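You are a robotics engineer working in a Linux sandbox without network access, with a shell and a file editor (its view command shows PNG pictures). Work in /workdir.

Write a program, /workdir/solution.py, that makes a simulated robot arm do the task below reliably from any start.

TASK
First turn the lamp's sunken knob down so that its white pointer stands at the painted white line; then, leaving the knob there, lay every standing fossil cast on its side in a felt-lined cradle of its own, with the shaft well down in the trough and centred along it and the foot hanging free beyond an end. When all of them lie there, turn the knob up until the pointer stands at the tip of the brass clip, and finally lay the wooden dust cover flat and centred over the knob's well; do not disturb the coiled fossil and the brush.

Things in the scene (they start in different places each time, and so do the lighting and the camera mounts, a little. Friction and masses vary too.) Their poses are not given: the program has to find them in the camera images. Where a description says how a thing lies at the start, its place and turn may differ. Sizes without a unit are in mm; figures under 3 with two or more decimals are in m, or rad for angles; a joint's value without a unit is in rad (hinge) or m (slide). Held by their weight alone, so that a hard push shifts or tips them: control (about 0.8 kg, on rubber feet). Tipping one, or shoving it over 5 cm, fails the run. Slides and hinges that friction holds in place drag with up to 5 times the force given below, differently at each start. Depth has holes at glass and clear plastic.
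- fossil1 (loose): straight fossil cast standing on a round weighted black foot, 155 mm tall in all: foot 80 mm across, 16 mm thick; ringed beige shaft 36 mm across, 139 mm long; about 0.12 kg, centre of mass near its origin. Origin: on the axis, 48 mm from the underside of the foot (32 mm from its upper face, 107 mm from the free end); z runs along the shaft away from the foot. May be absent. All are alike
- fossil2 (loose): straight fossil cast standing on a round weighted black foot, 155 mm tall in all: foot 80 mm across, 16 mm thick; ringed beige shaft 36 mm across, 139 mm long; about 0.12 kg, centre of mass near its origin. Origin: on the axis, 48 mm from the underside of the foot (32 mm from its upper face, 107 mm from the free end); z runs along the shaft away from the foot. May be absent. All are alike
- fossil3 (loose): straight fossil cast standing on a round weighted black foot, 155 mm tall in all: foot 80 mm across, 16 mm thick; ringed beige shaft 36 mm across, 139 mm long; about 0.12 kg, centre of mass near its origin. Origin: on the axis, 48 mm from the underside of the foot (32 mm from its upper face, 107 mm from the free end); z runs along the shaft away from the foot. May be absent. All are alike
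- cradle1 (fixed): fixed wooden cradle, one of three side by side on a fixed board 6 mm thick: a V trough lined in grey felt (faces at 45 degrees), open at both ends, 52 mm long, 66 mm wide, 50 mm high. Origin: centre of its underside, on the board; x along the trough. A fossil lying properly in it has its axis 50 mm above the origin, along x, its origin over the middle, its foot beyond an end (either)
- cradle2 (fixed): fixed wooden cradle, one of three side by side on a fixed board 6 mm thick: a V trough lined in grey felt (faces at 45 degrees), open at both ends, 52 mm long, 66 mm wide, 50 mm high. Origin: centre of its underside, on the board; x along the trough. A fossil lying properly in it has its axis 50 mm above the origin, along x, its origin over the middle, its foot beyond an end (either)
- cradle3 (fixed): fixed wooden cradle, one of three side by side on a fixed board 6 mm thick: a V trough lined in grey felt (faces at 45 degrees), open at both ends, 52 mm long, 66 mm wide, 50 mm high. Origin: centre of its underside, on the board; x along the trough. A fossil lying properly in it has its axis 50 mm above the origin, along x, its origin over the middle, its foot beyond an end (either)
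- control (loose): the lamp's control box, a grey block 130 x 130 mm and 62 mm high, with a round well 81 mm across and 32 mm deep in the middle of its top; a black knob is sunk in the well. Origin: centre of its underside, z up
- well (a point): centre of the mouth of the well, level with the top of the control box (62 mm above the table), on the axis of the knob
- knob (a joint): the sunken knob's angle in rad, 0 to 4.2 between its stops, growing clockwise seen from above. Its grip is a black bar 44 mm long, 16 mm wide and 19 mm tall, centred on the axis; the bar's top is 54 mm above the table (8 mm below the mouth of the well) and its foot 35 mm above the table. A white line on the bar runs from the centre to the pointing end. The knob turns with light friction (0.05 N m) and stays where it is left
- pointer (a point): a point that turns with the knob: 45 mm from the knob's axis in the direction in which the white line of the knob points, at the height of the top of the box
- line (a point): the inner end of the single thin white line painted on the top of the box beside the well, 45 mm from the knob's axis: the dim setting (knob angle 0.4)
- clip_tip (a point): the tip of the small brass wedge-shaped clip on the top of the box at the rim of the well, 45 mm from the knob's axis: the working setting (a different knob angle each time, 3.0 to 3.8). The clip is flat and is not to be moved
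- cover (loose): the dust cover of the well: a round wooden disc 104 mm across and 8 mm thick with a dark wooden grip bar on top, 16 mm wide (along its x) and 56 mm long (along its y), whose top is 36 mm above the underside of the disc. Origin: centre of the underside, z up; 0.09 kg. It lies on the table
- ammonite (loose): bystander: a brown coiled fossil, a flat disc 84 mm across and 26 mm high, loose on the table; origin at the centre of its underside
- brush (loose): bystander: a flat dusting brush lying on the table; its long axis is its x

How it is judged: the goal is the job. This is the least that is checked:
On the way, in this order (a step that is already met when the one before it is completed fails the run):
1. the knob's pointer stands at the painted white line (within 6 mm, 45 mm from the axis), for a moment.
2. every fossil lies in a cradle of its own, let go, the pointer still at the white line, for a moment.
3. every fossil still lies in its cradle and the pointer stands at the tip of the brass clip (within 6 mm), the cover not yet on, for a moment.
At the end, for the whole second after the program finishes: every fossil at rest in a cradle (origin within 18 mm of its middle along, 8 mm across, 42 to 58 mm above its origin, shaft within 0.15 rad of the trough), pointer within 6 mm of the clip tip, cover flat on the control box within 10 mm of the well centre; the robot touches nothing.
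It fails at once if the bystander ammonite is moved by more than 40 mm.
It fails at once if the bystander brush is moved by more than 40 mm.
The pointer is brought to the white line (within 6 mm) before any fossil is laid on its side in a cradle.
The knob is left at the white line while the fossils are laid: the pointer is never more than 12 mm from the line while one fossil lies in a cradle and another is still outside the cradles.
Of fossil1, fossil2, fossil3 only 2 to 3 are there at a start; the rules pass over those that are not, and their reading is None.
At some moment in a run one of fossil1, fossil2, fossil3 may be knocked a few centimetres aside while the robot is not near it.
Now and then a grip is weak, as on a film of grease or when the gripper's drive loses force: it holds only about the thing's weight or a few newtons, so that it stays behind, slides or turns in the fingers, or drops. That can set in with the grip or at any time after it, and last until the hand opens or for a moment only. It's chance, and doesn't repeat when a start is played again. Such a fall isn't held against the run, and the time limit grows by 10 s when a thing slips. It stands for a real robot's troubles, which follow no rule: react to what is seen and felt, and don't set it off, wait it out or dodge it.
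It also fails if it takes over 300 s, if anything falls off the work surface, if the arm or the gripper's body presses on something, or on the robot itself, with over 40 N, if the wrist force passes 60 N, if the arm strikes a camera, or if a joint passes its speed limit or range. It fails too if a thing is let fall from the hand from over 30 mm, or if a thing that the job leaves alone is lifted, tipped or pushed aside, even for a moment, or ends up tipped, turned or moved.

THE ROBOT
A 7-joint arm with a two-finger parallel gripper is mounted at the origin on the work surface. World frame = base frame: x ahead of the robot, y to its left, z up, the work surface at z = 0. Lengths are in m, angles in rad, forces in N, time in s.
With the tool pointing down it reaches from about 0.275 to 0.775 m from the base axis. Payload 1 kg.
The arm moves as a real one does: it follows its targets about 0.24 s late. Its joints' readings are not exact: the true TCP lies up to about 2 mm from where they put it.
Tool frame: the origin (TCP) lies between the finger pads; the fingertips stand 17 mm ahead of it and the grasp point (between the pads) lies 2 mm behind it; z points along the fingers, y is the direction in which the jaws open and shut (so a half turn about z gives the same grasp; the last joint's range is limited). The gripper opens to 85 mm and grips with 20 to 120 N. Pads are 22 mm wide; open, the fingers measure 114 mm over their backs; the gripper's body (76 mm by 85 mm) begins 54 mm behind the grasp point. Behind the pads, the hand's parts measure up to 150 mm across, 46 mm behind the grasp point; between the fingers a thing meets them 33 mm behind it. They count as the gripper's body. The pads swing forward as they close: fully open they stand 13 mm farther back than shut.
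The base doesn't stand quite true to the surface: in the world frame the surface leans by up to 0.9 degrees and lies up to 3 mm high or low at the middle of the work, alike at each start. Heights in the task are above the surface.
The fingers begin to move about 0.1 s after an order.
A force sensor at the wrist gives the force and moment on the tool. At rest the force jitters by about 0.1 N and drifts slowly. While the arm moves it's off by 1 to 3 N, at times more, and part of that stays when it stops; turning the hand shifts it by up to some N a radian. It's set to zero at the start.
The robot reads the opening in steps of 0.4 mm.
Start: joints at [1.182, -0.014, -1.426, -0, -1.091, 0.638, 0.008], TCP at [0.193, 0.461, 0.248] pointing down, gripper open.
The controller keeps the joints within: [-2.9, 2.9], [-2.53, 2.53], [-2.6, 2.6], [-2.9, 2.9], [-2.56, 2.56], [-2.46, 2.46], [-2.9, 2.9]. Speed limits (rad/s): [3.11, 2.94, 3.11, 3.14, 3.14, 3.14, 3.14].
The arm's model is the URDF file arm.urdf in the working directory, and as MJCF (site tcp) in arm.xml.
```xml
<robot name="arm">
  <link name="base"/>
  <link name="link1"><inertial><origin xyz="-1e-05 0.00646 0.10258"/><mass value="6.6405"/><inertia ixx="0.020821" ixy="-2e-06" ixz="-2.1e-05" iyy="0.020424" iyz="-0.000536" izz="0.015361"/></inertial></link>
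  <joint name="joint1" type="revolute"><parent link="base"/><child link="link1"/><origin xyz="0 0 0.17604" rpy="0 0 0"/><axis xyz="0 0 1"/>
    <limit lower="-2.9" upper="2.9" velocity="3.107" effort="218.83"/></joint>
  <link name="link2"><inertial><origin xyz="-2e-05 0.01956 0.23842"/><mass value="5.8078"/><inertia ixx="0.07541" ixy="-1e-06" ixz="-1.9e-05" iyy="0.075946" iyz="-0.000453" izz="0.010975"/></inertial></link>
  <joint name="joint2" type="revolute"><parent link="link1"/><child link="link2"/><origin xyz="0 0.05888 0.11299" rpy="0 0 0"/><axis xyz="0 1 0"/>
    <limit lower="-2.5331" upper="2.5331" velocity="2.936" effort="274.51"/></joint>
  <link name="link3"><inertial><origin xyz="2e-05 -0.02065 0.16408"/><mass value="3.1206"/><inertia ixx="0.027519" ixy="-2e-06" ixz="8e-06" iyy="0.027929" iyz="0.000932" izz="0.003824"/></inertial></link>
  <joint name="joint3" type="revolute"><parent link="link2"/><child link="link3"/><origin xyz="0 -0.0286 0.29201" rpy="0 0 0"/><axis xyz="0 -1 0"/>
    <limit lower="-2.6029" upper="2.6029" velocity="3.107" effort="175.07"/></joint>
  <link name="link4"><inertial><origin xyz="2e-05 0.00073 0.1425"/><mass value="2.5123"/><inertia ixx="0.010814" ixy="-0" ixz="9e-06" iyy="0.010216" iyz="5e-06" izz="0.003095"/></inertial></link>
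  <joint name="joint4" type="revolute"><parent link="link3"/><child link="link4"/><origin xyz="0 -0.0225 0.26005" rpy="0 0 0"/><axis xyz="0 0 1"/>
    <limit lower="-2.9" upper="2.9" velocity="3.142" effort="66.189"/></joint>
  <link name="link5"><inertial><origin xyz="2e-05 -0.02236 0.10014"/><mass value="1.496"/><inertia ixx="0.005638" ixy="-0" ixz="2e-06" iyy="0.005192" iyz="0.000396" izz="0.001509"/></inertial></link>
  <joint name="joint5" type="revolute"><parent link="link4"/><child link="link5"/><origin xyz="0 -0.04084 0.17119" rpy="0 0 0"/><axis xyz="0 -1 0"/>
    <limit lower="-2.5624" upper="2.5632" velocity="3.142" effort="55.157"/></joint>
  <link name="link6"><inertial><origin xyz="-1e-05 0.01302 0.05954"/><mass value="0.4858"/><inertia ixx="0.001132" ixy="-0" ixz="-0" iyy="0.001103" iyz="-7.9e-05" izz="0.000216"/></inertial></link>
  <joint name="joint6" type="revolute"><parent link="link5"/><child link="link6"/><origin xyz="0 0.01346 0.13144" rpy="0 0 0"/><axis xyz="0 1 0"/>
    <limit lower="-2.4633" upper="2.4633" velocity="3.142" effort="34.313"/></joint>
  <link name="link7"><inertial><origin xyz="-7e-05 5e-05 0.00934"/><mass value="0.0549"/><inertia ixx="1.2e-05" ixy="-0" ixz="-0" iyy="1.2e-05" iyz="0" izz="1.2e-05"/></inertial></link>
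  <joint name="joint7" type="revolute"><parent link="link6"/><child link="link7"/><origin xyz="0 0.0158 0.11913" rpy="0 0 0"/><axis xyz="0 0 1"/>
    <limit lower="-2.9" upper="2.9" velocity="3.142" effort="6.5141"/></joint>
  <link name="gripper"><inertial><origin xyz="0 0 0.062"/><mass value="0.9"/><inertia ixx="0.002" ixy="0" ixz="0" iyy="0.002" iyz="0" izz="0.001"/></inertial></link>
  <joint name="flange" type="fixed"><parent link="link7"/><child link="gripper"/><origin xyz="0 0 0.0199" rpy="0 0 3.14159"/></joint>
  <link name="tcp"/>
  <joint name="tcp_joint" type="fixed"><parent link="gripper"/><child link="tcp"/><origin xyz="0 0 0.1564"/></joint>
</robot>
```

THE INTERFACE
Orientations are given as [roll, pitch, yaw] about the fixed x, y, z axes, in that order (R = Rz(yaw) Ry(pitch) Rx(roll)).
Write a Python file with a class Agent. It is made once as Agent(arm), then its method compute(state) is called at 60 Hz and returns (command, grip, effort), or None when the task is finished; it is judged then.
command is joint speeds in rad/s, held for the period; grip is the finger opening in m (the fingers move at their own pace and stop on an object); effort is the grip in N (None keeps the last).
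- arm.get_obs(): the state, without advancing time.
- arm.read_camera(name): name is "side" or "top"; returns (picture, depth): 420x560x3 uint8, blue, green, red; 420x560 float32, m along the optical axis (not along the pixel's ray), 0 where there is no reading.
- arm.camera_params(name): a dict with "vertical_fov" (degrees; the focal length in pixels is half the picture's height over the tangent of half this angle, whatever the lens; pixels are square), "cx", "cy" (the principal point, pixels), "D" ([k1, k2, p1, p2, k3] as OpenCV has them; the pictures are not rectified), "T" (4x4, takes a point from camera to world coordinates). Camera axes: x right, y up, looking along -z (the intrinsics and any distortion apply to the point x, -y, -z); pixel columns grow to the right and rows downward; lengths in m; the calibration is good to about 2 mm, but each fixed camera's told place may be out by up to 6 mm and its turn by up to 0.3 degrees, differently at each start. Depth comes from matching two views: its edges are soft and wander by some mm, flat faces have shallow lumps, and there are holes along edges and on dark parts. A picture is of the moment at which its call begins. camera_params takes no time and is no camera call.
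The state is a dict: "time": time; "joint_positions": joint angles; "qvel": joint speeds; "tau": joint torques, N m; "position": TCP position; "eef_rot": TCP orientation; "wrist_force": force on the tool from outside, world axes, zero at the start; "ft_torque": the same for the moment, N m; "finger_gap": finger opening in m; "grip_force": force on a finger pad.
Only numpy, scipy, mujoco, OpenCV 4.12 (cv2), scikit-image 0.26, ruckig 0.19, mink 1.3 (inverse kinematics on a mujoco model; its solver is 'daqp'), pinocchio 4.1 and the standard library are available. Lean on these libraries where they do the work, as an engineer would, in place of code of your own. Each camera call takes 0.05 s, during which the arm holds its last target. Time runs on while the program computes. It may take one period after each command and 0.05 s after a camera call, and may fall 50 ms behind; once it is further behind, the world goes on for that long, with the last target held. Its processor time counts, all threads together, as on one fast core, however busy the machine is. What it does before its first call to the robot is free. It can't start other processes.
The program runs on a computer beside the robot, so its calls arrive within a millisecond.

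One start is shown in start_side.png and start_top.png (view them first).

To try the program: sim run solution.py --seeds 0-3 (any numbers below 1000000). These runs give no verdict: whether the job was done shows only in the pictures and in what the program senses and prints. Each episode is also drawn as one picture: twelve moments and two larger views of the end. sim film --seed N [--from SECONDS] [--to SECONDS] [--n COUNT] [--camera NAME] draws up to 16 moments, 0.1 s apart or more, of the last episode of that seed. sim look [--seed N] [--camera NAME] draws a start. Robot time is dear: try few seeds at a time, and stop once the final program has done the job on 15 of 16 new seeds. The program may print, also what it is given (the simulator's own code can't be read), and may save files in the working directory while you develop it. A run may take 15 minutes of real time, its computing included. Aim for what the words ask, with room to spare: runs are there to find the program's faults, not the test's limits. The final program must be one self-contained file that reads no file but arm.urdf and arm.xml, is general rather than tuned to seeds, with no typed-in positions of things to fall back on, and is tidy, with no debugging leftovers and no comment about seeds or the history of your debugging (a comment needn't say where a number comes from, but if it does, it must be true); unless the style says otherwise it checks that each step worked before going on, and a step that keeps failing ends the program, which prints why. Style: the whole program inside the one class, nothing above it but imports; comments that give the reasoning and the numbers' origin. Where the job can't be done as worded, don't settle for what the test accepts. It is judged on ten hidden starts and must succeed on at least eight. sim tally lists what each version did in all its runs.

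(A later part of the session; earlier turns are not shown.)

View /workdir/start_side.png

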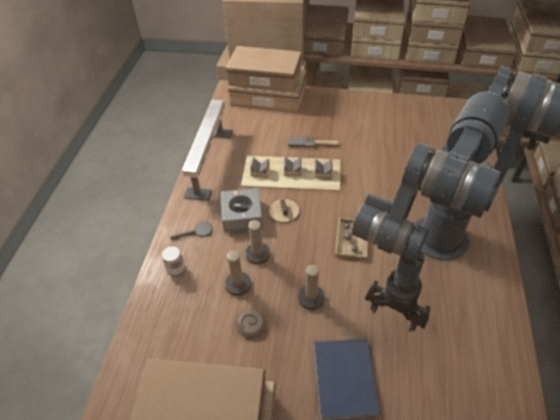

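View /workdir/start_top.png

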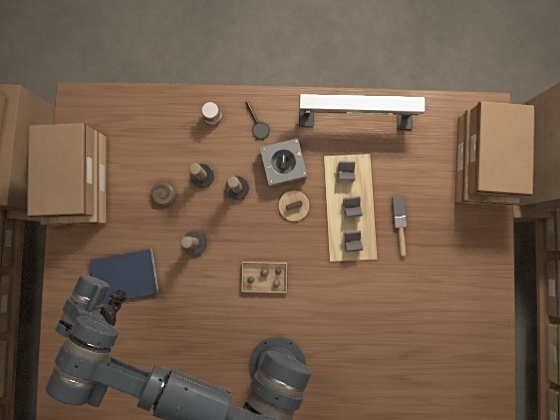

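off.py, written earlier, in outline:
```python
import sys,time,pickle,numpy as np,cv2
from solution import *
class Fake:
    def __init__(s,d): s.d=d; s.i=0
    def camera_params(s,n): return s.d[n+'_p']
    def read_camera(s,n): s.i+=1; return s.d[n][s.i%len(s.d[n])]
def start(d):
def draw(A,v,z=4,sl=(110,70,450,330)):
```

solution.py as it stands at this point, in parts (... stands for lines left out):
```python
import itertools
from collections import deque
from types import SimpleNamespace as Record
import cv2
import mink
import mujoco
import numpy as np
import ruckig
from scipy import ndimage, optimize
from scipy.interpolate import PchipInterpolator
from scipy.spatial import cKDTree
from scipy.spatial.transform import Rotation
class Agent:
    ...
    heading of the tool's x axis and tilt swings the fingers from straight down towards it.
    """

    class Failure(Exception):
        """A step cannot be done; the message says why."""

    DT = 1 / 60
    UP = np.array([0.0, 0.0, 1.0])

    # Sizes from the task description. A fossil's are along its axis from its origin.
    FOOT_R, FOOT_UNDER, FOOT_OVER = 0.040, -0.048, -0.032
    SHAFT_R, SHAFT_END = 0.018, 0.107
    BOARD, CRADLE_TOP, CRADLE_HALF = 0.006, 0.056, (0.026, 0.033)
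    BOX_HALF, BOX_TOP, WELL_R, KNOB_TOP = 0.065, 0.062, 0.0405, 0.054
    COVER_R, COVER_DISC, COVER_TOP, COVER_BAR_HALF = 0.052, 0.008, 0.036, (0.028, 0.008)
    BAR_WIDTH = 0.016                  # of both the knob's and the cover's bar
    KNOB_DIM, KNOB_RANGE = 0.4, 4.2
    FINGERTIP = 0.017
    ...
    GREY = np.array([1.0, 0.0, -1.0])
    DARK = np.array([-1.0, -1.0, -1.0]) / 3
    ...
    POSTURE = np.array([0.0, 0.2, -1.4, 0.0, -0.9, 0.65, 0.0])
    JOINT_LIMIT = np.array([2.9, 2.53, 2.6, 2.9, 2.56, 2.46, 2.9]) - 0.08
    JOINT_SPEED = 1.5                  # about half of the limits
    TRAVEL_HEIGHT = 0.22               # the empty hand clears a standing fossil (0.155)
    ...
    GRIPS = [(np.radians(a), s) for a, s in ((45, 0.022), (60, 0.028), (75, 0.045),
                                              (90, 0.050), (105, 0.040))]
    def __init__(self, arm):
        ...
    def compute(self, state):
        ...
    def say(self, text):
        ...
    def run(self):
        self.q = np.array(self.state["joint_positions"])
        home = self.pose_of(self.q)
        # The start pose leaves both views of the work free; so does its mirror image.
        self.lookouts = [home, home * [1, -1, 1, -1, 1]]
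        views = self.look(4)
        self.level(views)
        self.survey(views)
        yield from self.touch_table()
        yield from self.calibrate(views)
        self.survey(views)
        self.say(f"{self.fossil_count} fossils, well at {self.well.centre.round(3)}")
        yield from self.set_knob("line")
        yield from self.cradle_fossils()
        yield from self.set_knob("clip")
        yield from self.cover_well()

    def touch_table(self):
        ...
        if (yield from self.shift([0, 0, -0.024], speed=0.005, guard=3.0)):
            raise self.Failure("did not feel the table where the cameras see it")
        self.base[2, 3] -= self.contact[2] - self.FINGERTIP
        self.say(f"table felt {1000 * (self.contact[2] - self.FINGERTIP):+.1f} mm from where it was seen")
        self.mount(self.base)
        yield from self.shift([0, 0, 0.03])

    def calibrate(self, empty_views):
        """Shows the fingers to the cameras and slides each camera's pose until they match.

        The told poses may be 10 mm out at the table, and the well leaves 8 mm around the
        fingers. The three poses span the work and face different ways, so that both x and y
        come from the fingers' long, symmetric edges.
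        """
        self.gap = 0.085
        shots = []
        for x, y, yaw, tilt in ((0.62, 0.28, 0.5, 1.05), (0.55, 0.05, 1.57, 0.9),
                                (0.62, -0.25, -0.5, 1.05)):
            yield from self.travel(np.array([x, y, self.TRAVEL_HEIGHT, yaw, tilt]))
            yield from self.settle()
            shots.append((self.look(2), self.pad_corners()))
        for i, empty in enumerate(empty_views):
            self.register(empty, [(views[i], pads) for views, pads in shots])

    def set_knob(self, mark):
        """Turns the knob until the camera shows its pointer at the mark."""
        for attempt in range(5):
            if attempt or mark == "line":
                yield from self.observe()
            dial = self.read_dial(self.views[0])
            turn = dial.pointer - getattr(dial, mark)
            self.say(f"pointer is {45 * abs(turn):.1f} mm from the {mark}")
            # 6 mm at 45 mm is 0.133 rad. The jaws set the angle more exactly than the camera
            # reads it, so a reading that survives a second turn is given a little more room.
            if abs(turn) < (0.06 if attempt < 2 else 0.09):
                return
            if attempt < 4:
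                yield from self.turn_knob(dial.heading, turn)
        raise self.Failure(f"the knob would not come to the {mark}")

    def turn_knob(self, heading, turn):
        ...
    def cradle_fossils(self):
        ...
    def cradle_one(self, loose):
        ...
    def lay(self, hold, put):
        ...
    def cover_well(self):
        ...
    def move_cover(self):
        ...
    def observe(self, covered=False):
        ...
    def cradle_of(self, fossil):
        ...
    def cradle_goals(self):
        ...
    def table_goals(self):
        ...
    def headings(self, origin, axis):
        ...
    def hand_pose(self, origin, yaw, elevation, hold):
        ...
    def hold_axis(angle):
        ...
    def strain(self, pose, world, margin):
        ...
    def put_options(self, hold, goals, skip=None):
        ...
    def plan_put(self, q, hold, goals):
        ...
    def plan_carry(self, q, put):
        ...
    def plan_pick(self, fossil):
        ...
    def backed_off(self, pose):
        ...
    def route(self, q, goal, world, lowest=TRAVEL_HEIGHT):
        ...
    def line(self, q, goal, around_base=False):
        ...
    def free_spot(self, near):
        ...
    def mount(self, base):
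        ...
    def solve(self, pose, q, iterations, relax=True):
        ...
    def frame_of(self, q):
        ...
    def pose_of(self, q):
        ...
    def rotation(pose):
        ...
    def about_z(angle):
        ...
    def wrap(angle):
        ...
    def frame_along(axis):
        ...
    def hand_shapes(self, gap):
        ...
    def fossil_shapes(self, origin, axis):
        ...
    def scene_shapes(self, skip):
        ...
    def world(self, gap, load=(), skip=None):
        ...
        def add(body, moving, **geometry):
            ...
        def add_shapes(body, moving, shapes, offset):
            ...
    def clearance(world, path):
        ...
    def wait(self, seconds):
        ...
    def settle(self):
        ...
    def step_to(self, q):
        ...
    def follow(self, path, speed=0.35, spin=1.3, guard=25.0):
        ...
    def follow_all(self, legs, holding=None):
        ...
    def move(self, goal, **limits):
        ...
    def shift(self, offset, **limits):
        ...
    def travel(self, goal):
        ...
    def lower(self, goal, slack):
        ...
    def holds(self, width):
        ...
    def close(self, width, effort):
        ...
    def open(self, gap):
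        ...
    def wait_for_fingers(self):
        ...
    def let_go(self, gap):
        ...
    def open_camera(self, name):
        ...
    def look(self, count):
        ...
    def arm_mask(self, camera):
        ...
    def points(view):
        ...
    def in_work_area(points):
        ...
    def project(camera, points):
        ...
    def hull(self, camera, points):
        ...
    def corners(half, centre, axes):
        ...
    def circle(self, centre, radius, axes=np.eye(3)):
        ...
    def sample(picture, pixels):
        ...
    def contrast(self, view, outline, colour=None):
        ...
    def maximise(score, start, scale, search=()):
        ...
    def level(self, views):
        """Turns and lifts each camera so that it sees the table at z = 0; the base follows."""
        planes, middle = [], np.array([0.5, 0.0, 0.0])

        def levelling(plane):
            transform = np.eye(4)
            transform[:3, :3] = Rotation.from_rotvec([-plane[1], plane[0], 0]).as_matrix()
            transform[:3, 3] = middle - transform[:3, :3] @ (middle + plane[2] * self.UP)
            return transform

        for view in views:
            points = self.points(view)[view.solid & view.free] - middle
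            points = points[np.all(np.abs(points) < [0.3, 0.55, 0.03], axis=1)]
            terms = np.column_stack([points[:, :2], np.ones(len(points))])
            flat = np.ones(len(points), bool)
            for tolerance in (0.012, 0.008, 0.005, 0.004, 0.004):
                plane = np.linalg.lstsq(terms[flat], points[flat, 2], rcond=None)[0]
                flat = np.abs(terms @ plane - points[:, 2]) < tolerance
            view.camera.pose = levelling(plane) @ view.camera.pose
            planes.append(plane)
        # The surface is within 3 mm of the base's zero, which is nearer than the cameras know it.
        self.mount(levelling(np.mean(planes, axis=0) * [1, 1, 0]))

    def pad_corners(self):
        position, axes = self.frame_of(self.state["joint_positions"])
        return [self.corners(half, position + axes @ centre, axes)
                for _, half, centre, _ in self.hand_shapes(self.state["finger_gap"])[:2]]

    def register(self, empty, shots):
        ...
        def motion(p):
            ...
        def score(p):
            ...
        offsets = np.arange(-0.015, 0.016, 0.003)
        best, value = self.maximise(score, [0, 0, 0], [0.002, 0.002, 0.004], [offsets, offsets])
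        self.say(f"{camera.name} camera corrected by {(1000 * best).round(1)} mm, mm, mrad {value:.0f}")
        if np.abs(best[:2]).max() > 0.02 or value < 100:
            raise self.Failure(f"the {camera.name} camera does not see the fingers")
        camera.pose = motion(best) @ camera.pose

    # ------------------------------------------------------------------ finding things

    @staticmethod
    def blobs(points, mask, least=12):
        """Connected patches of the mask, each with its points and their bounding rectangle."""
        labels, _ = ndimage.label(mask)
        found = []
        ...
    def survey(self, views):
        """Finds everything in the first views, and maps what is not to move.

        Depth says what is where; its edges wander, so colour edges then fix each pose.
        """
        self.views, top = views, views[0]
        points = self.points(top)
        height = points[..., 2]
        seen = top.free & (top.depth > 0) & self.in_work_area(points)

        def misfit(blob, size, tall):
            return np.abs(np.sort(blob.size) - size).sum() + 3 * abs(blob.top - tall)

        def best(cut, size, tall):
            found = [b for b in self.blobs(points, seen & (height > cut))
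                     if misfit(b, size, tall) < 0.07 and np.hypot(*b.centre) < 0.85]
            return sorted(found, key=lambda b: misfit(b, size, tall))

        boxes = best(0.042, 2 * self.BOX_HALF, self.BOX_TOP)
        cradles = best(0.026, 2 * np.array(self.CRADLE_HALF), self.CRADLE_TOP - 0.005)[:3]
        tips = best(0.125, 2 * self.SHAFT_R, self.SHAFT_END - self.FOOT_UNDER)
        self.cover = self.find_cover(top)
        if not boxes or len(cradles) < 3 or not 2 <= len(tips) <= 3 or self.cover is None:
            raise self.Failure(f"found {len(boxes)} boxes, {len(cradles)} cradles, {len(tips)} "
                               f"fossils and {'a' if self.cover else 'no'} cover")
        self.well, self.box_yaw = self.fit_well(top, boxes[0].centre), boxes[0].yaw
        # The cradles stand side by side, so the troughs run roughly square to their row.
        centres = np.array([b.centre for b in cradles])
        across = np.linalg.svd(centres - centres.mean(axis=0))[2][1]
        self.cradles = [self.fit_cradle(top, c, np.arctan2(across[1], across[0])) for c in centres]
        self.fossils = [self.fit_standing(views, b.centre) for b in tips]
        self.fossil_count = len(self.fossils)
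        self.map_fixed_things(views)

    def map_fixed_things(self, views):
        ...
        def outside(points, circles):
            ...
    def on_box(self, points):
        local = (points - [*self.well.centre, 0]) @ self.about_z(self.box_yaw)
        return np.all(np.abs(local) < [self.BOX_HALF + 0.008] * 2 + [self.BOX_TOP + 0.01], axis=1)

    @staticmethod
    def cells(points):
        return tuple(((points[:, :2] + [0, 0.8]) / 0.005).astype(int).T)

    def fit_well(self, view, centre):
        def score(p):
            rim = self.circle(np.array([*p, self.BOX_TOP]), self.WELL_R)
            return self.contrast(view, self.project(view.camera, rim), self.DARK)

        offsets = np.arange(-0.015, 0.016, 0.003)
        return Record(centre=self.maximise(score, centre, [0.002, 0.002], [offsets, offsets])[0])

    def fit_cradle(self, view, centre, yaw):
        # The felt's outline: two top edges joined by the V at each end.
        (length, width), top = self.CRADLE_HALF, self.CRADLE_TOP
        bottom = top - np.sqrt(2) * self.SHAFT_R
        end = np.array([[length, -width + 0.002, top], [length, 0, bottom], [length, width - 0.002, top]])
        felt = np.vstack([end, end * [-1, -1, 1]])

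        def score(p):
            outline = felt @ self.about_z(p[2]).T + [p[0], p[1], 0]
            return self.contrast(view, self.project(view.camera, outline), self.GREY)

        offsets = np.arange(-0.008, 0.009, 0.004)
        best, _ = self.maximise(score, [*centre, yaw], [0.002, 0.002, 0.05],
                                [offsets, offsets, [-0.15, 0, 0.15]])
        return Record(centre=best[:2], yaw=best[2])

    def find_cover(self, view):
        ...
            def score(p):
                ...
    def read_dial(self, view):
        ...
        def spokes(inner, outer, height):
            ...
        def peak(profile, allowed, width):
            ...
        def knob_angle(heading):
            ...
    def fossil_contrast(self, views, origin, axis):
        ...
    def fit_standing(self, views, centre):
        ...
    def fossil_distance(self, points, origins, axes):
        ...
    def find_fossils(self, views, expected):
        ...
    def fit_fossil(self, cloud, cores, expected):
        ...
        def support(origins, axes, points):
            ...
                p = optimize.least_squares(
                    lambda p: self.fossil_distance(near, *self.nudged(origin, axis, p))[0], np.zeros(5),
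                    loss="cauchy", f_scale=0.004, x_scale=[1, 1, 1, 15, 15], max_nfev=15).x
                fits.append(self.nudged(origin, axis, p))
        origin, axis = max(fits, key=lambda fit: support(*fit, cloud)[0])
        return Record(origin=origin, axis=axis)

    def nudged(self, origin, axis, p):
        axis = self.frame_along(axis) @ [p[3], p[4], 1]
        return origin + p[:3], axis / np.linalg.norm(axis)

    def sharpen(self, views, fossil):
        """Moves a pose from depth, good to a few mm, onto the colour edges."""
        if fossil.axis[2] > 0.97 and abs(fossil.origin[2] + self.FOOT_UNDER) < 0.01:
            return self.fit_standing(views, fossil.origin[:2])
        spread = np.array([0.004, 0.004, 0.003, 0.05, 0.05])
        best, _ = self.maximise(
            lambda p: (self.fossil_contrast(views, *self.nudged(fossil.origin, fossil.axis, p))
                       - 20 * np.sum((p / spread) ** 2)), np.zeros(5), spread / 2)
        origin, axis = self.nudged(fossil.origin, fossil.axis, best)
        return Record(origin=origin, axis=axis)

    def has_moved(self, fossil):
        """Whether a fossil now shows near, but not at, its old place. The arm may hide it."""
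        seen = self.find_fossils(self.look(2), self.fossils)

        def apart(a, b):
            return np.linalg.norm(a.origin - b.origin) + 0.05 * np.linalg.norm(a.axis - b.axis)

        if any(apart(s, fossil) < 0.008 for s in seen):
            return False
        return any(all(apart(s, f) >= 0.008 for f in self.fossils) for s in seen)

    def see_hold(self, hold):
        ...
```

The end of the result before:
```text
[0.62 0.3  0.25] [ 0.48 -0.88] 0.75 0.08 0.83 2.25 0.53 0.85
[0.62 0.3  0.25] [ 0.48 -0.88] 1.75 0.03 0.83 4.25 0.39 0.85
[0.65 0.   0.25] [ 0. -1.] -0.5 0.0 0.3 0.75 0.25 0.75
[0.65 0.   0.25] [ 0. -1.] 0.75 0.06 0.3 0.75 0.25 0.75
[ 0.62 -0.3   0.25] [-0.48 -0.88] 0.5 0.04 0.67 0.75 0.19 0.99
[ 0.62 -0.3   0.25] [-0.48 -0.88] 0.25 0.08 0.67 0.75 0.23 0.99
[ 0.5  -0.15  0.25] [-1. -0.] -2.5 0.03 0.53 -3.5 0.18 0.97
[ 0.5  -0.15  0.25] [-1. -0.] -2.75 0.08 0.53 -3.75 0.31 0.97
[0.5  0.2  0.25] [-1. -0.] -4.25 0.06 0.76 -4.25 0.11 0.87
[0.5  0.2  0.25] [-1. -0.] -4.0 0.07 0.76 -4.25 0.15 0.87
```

```bash
cd /workdir; python3 - <<'E'
s=open('solution.py').read()
def between(a,b,new):
    global s
    i=s.index(a); j=s.index(b,i); s=s[:i]+new+s[j:]
def rep(a,b):
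    global s
    assert s.count(a)==1,(a,s.count(a)); s=s.replace(a,b)
between("    def calibrate(self","    def set_knob",'''    def calibrate(self, empty):
        """Shows the hand to the top camera and slides the camera's pose until they agree.

        The told pose may be 10 mm out at the table, and the well leaves 8 mm around the
        fingers. Each showing measures the error along the jaws, so they face different ways.
        """
        self.gap = 0.085
        terms, errors = [], []
        for x, y, yaw, tilt in ((0.62, 0.28, 0.5, 1.05), (0.48, 0.15, 1.4, -0.9),
                                (0.48, -0.15, 1.4, 0.9), (0.62, -0.25, -0.5, 1.05)):
            yield from self.travel(np.array([x, y, self.TRAVEL_HEIGHT, yaw, tilt]))
            yield from self.settle()
            position, axes = self.frame_of(self.q)
            error = self.hand_error(self.look(2)[0], empty, position, axes)
            if error is not None:
                lever = position - 0.06 * axes[:, 2] - self.MIDDLE
                terms.append([*axes[:2, 1], np.cross(lever, axes[:, 1])[2]])
                errors.append(error)
        if len(errors) < 3:
            raise self.Failure("the top camera does not see the hand")
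        # A last row holds the camera's turn near the told one, which is good to 0.3 degrees.
        terms, errors = np.array(terms + [[0, 0, 0.3]]), np.array(errors + [0])
        slide = np.linalg.lstsq(terms, -errors, rcond=None)[0]
        misfit = np.abs(terms @ slide + errors).max()
        self.say(f"top camera was {1000 * np.hypot(*slide[:2]):.1f} mm out, misfit {1000 * misfit:.1f} mm")
        if misfit > 0.004:
            raise self.Failure("the views of the hand contradict each other")
        empty.camera.pose = self.sliding(slide) @ empty.camera.pose

''')
rep("""        yield from self.calibrate(views)
        self.survey(views)
""","""        yield from self.calibrate(views[0])
        self.survey(views)
""")
between("    def pad_corners","    # ------------------------------------------------------------------ finding",'''    def sliding(self, p):
        """A move by x, y and a turn about the middle of the work, as a 4x4 transform."""
        transform = np.eye(4)
        transform[:3, :3] = self.about_z(p[2])
        transform[:3, 3] = self.MIDDLE - transform[:3, :3] @ self.MIDDLE + [p[0], p[1], 0]
        return transform

    def hand_error(self, view, empty, position, axes):
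        """How far along the jaws the hand's line of symmetry shows from where the arm has it."""
        # Over wood the hand takes nearly all the warmth away and its shadow less than half.
        before, now = -empty.picture @ self.GREY, -view.picture @ self.GREY
        wood = before > 0.55 * np.median(before[empty.free])
        layers = np.dstack([np.clip(now / np.maximum(before, 1), 0.2, 0.6), wood]).astype(np.float32)
        step, half = 0.0005, 180
        y, z = np.meshgrid(np.arange(-220, 221) * step, np.arange(-0.12, 0, 0.002))
        plane = position + y[..., None] * axes[:, 1] + z[..., None] * axes[:, 2]
        patch = self.sample(layers, self.project(view.camera, plane))
        shifts, asymmetry = np.arange(-40, 41), []
        for middle in 220 + shifts:
            left, right = patch[:, middle - half:middle][:, ::-1], patch[:, middle + 1:middle + half + 1]
            weight = left[..., 1] * right[..., 1]
            asymmetry.append(np.sum(weight * (left[..., 0] - right[..., 0]) ** 2) / (weight.sum() + 1))
        if min(asymmetry) >= 0.3 * np.median(asymmetry):
            return None
        return shifts[np.argmin(asymmetry)] * step

    def align(self, view):
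        """Slides another camera until it sees the well and the fossils where the top one does."""
        def score(p):
            camera = Record(**{**vars(view.camera), "pose": self.sliding(p) @ view.camera.pose})
            moved = Record(camera=camera, picture=view.picture)
            return (2 * self.well_contrast(moved, self.well.centre)
                    + sum(self.fossil_contrast([moved], f.origin, f.axis) for f in self.fossils)
                    - 20 * (p[2] / 0.005) ** 2)

        offsets = np.arange(-0.02, 0.021, 0.004)
        best, _ = self.maximise(score, [0, 0, 0], [0.002, 0.002, 0.004], [offsets, offsets])
        view.camera.pose = self.sliding(best) @ view.camera.pose

''')
rep("        self.map_fixed_things(views)\n","        self.align(views[1])\n        self.map_fixed_things(views)\n")
between("    def fit_well","    def fit_cradle",'''    def well_contrast(self, view, centre):
        rim = self.circle(np.array([*centre, self.BOX_TOP]), self.WELL_R)
        return self.contrast(view, self.project(view.camera, rim), self.DARK)

    def fit_well(self, view, centre):
        offsets = np.arange(-0.015, 0.016, 0.003)
        best, _ = self.maximise(lambda p: self.well_contrast(view, p), centre, [0.002, 0.002],
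                                [offsets, offsets])
        return Record(centre=best)

''')
rep("planes, middle = [], np.array([0.5, 0.0, 0.0])","planes, middle = [], self.MIDDLE")
rep("    UP = np.array([0.0, 0.0, 1.0])\n","    UP = np.array([0.0, 0.0, 1.0])\n    MIDDLE = np.array([0.525, 0.0, 0.0])   # of the arm's reach, 0.275 to 0.775\n")
between("    def nudged","    def has_moved",'''    def nudged(self, origin, axis, p):
        """A pose moved along its axis, twice across it, and tipped twice."""
        frame = self.frame_along(axis)
        axis = frame @ [p[3], p[4], 1]
        return origin + frame @ [p[1], p[2], p[0]], axis / np.linalg.norm(axis)

    def sharpen(self, views, fossil):
        """Moves a pose from depth onto the colour edges. Depth is vaguest along the shaft."""
        if fossil.axis[2] > 0.97 and abs(fossil.origin[2] + self.FOOT_UNDER) < 0.03:
            return self.fit_standing(views, (fossil.origin + 0.04 * fossil.axis)[:2])
        spread = np.array([0.015, 0.004, 0.004, 0.05, 0.05])
        best, _ = self.maximise(
            lambda p: (self.fossil_contrast(views, *self.nudged(fossil.origin, fossil.axis, p))
                       - 20 * np.sum((p / spread) ** 2)),
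            np.zeros(5), [0.002, 0.002, 0.002, 0.03, 0.03], [np.arange(-0.021, 0.022, 0.003)])
        origin, axis = self.nudged(fossil.origin, fossil.axis, best)
        return Record(origin=origin, axis=axis)

''')
open('solution.py','w').write(s)
E
cat > mkdev.py <<'E'
import sys
s=open('solution.py').read()
s+='''
import pickle,os,glob,time
_A=Agent
class Agent(_A):
    def __init__(s,arm):
        super().__init__(arm); s.dir='/workdir/runs/r%03d'%len(glob.glob('/workdir/runs/r*')); os.makedirs(s.dir); s.n=0; s.log=[]; print(s.dir)
    def find_fossils(s,views,expected):
        F=super().find_fossils(views,expected); s.n+=1
        d={k:getattr(s,k) for k in 'state q well cover cradles fossils clutter relief fossil_count box_yaw base raised'.split()}
        d['views']=[Record(camera=Record(name=v.camera.name,pose=v.camera.pose),picture=v.picture.round().astype(np.uint8),depth=v.depth,free=v.free,solid=v.solid) for v in views]
        d['found']=F; d['expected']=expected; d['caller']=sys._getframe(1).f_code.co_name
        pickle.dump(d,open(s.dir+'/%02d.pkl'%s.n,'wb'))
        if d['caller']=='observe':
            o=[]
            for f in F:
                c=min(s.cradles,key=lambda c:np.linalg.norm(c.centre-f.origin[:2])); off=(f.origin-[*c.centre,.056])@s.about_z(c.yaw)
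                if np.linalg.norm(off)<.04: o.append('%s/%.2f'%((off*1000).round(1),np.arccos(abs(f.axis@s.about_z(c.yaw)[:,0]))))
                else: o.append('%s z%.2f'%(f.origin.round(3),f.axis[2]))
            s.say('   obs%d well %s '%(s.n,(s.well.centre*1000).round(1))+' '.join(o))
        return F
    def follow(s,path,**k):
        r=yield from super().follow(path,**k)
        if not r: s.say('   contact at %s, %.1f mm before end'%(s.contact.round(4),1000*np.linalg.norm(s.contact[:3]-s.pose_of(path[-1])[:3])))
        return r
    def compute(s,st):
        r=super().compute(st)
        s.log.append(np.r_[st['time'],st['position'],st['wrist_force'],st['ft_torque'],st['finger_gap'],st['grip_force'],s.gap,st['joint_positions']])
        if r is None or len(s.log)%600==0: np.save(s.dir+'/log.npy',s.log)
        return r
import sys
'''
if len(sys.argv)>1: s+=open(sys.argv[1]).read()
open('dev.py','w').write(s)
E
mkdir -p runs; python3 off.py | cut -c1-160; python3 mkdev.py; time sim run dev.py --seeds 0
```

```text
0 t 0.54 0.58 ptr 2.519 clip 3.728 line-box 0.143 cover 1182 3 [np.float64(0.2), np.float64(0.1), np.float64(0.1)] [0.56 0.22] 16
1 t 0.49 0.24 ptr 2.231 clip 3.376 line-box 0.155 cover 1259 2 [np.float64(0.2), np.float64(0.0)] [ 0.46 -0.01] 19
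2 t 0.55 0.42 ptr 2.353 clip 3.689 line-box 0.130 cover 1310 3 [np.float64(0.1), np.float64(0.3), np.float64(0.1)] [0.26 0.28] 19
3 t 0.54 0.23 ptr 2.149 clip 3.100 line-box 0.128 cover 1362 2 [np.float64(0.1), np.float64(0.2)] [0.5 0.2] 17
4 t 0.47 0.23 ptr 2.347 clip 3.393 line-box 0.100 cover 1213 2 [np.float64(0.1), np.float64(0.0)] [ 0.25 -0.29] 16
5 t 0.48 0.31 ptr 2.442 clip 3.571 line-box 0.144 cover 1557 2 [np.float64(0.1), np.float64(0.0)] [0.39 0.2 ] 17
6 t 0.48 0.24 ptr 1.904 clip 3.675 line-box 0.160 cover 1507 2 [np.float64(0.1), np.float64(0.0)] [0.49 0.17] 21
7 t 0.50 0.45 ptr 2.340 clip 3.665 line-box 0.070 cover 1446 3 [np.float64(0.1), np.float64(0.1), np.float64(0.1)] [0.57 0.2 ] 16
8 t 0.55 0.46 ptr 2.000 clip 3.163 line-box 0.097 cover 1265 3 [np.float64(0.2), np.float64(0.1), np.float64(0.1)] [ 0.46 -0.06] 16
9 t 0.54 0.23 ptr 2.530 clip 3.299 line-box 0.187 cover 1280 2 [np.float64(0.2), np.float64(0.0)] [0.53 0.24] 22
10 t 0.66 0.58 ptr 2.145 clip 3.054 line-box 0.163 cover 1145 3 [np.float64(0.1), np.float64(0.2), np.float64(0.0)] [ 0.46 -0.01] 17
11 t 0.51 0.23 ptr 1.973 clip 3.704 line-box 0.090 cover 1509 2 [np.float64(0.1), np.float64(0.1)] [0.38 0.23] 18
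12 t 0.57 0.46 ptr 2.506 clip 3.076 line-box 0.114 cover 1195 3 [np.float64(0.1), np.float64(0.2), np.float64(0.1)] [0.46 0.05] 17
13 t 0.64 0.45 ptr 2.098 clip 3.288 line-box 0.166 cover 1124 3 [np.float64(0.0), np.float64(0.2), np.float64(0.1)] [0.43 0.11] 17
14 t 0.50 0.23 ptr 2.021 clip 3.038 line-box 0.169 cover 1092 2 [np.float64(0.1), np.float64(0.0)] [0.45 0.16] 16
15 t 0.48 0.43 ptr 2.460 clip 3.591 line-box 0.158 cover 1200 3 [np.float64(0.1), np.float64(0.1), np.float64(0.0)] [0.46 0.05] 15
seed 0: ran (209.66 s, 7.09 s of it while the program computed)
  peaks (forces smoothed over 0.04 s; joint_speed as a share of its limit): {'wrist_N': 12.39, 'joint_speed': 0.46}
  printed:
    /workdir/runs/r000
    [  8.3 s]    contact at [0.5763 0.2302 0.0122 0.3801 0.0013], 6.9 mm before end
    [  8.3 s] table felt -4.8 mm from where it was seen
    [ 23.9 s] top camera was 3.3 mm out, misfit 0.8 mm
    [ 23.9 s] 3 fossils, well at [0.654 0.006]
    [ 28.7 s]    obs1 well [653.5   5.9] [0.541 0.397 0.048] z1.00 [0.435 0.274 0.048] z1.00 [0.468 0.126 0.048] z1.00
    [ 28.7 s] pointer is 95.4 mm from the line
    [ 46.8 s]    obs2 well [654.7   8.1] [0.541 0.397 0.048] z1.00 [0.435 0.274 0.048] z1.00 [0.468 0.126 0.048] z1.00
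    [ 46.8 s] pointer is 3.1 mm from the line
    [ 62.3 s]    obs3 well [654.8   8.1] [0.435 0.274 0.048] z1.00 [0.468 0.126 0.048] z1.00 [0.475 0.406 0.048] z1.00
    [ 62.3 s] pointer is 1.2 mm from the line
    [ 62.3 s] taking the fossil at [0.468 0.126 0.048], axis [0. 0. 1.]
    [ 75.0 s] the held fossil is hidden from the cameras
    [ 80.3 s]    contact at [ 0.631  -0.1298  0.0564 -1.3798  0.2624], 4.5 mm before end
    [ 86.4 s]    obs6 well [654.8   8. ] [0.435 0.274 0.048] z1.00 [0.475 0.406 0.048] z1.00 [-1.9  0.1 -3.3]/0.02
    [ 86.4 s] taking the fossil at [0.435 0.274 0.048], axis [0. 0. 1.]
    [ 99.5 s] the held fossil is hidden from the cameras
    [104.6 s]    contact at [ 0.5167 -0.156   0.0587 -1.3862  0.2624], 6.7 mm before end
    [110.7 s]    obs9 well [654.9   8.1] [0.475 0.406 0.048] z1.00 [-1.7 -0.5 -4.6]/0.02 [-2.5  0.1 -3.4]/0.04
    [110.7 s] taking the fossil at [0.475 0.406 0.048], axis [0. 0. 1.]
    [121.2 s] the fossil has slipped out of the hand
    [126.2 s]    obs11 well [654.9   8.1] [-1.9 -0.  -4.7]/0.02 [-3.2  0.3 -3.7]/0.07 [0.478 0.408 0.048] z1.00
    [126.2 s] taking the fossil at [0.478 0.408 0.048], axis [0. 0. 1.]
    [140.4 s] the held fossil is hidden from the cameras
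    [145.5 s]    contact at [ 0.4147 -0.1823  0.0588 -1.4998  0.2622], 6.8 mm before end
    [151.7 s]    obs14 well [654.9   8.1] [-2.  -0.  -3.6]/0.03 [-1.4  0.9 -2.2]/0.03 [-2.  -0.1 -3.2]/0.02
    [151.7 s] pointer is 149.8 mm from the clip
    [171.9 s]    obs15 well [656.8  12.9] [-2.1 -0.1 -3.9]/0.03 [-1.8 -0.  -3.3]/0.01 [-1.6  0.8 -1.9]/0.03
    [171.9 s] pointer is 4.6 mm from the clip
    [187.4 s]    obs16 well [656.2  13. ] [-1.2  0.7 -1.7]/0.03 [-1.9 -0.1 -5.4]/0.02 [-1.8  0.2 -2.6]/0.02
    [187.4 s] pointer is 0.5 mm from the clip
    [187.4 s] cover is 185.7 mm from its place
    [201.9 s]    contact at [ 6.563e-01  1.310e-02  9.090e-02  1.909e-01 -1.000e-04], 2.9 mm before end
    [207.6 s]    obs17 well [656.2  13. ] [-1.6 -0.5 -4.5]/0.03 [-1.3  1.1 -0.5]/0.06 [-1.9  0.1 -3.3]/0.01
    [207.6 s] cover is 2.5 mm from its place
    [207.6 s] done
seed 0 drawn, picture: /workdir/pics/film_20_0.png
1 run

real	3m7.766s
user	0m0.022s
sys	0m0.004s
```

View /workdir/pics/film_20_0.png

```bash
cd /workdir; cat > rv.py <<'E'
from off import *
import glob
def restore(fn,A=[None]):
    if A[0] is None: A[0]=Agent(Fake(pickle.load(open('data/cap0.pkl','rb'))))
    a=A[0]; d=pickle.load(open(fn,'rb'))
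    for k,v in d.items(): setattr(a,k,v)
    for c,v in zip(a.cameras,a.views): c.pose=v.camera.pose; v.camera=c; v.picture=v.picture.astype(np.float32)
    a.mount(a.base); return a
if __name__=='__main__':
    T=[]
    for n in sys.argv[2:]:
        a=restore(f'runs/r{int(sys.argv[1]):03d}/{int(n):02d}.pkl'); a.fossils=a.found; a.clutter=[]; print(n,a.caller,a.state['time'],[(f.origin.round(3),f.axis.round(2)) for f in a.found])
        T.append(np.hstack([draw(a,a.views[0],z=3,sl=(130,90,430,290)),draw(a,a.views[1],z=3,sl=(130,110,430,310))]))
    cv2.imwrite('a.png',np.vstack(T))
E
python3 rv.py 0 4 5 14
```

View /workdir/a.png

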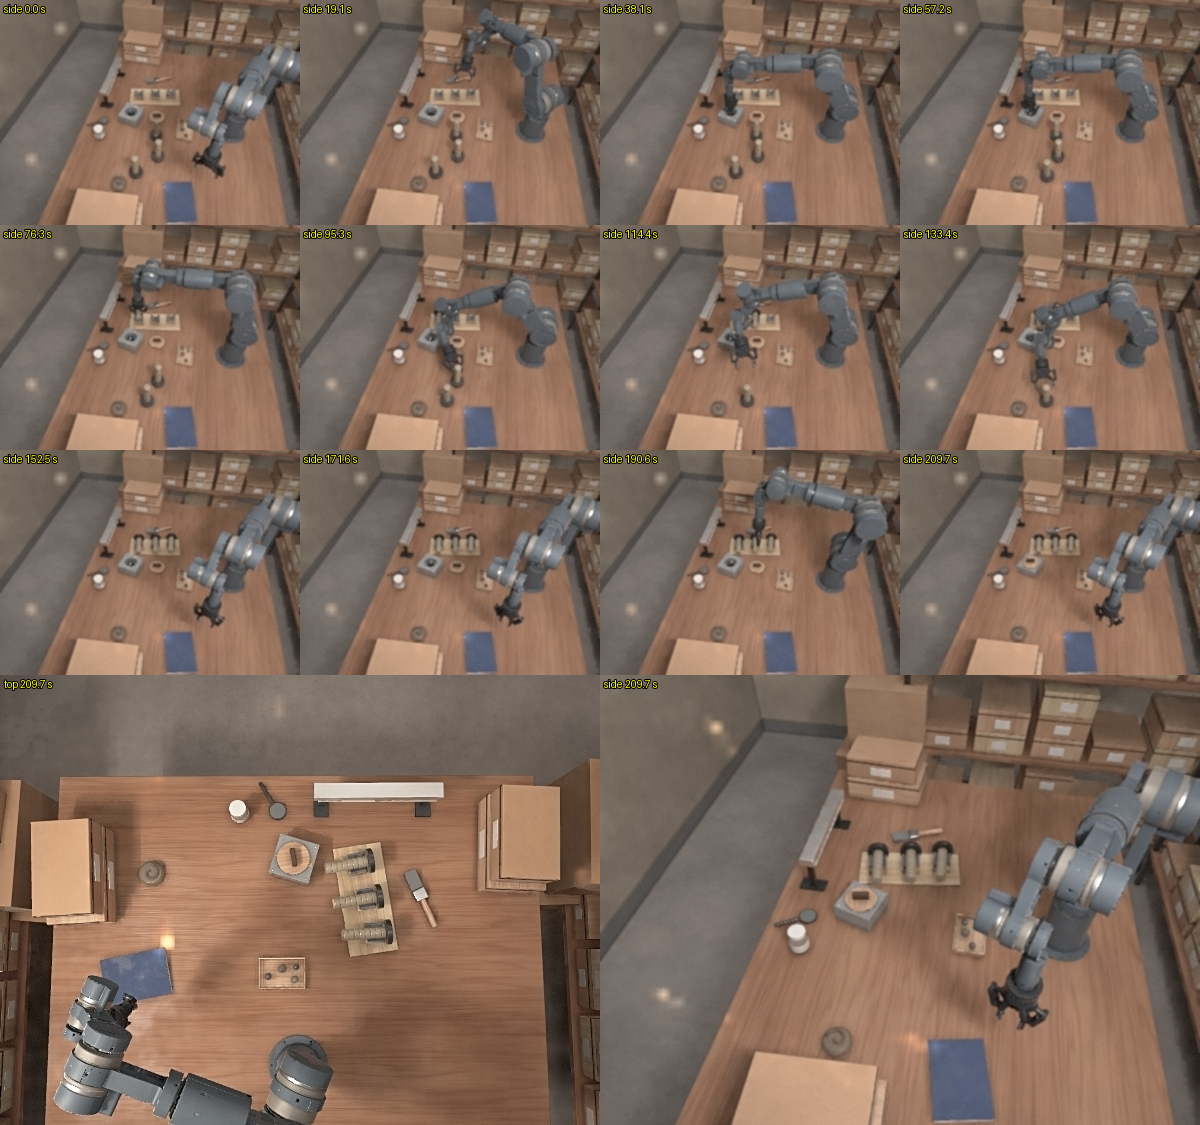

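```text
4 has_moved 67.5917 [(array([0.475, 0.406, 0.048]), array([0., 0., 1.])), (array([0.435, 0.274, 0.048]), array([0., 0., 1.])), (array([0.468, 0.126, 0.048]), array([0., 0., 1.]))]
5 see_hold 74.9583 [(array([0.435, 0.274, 0.048]), array([0., 0., 1.])), (array([0.475, 0.407, 0.048]), array([0., 0., 1.]))]
14 observe 151.6917 [(array([ 0.527, -0.216,  0.052]), array([-0.17,  0.98, -0.03])), (array([ 0.418, -0.243,  0.054]), array([-0.06,  1.  , -0.03])), (array([ 0.642, -0.19 ,  0.053]), array([-0.18,  0.98, -0.02]))]
```

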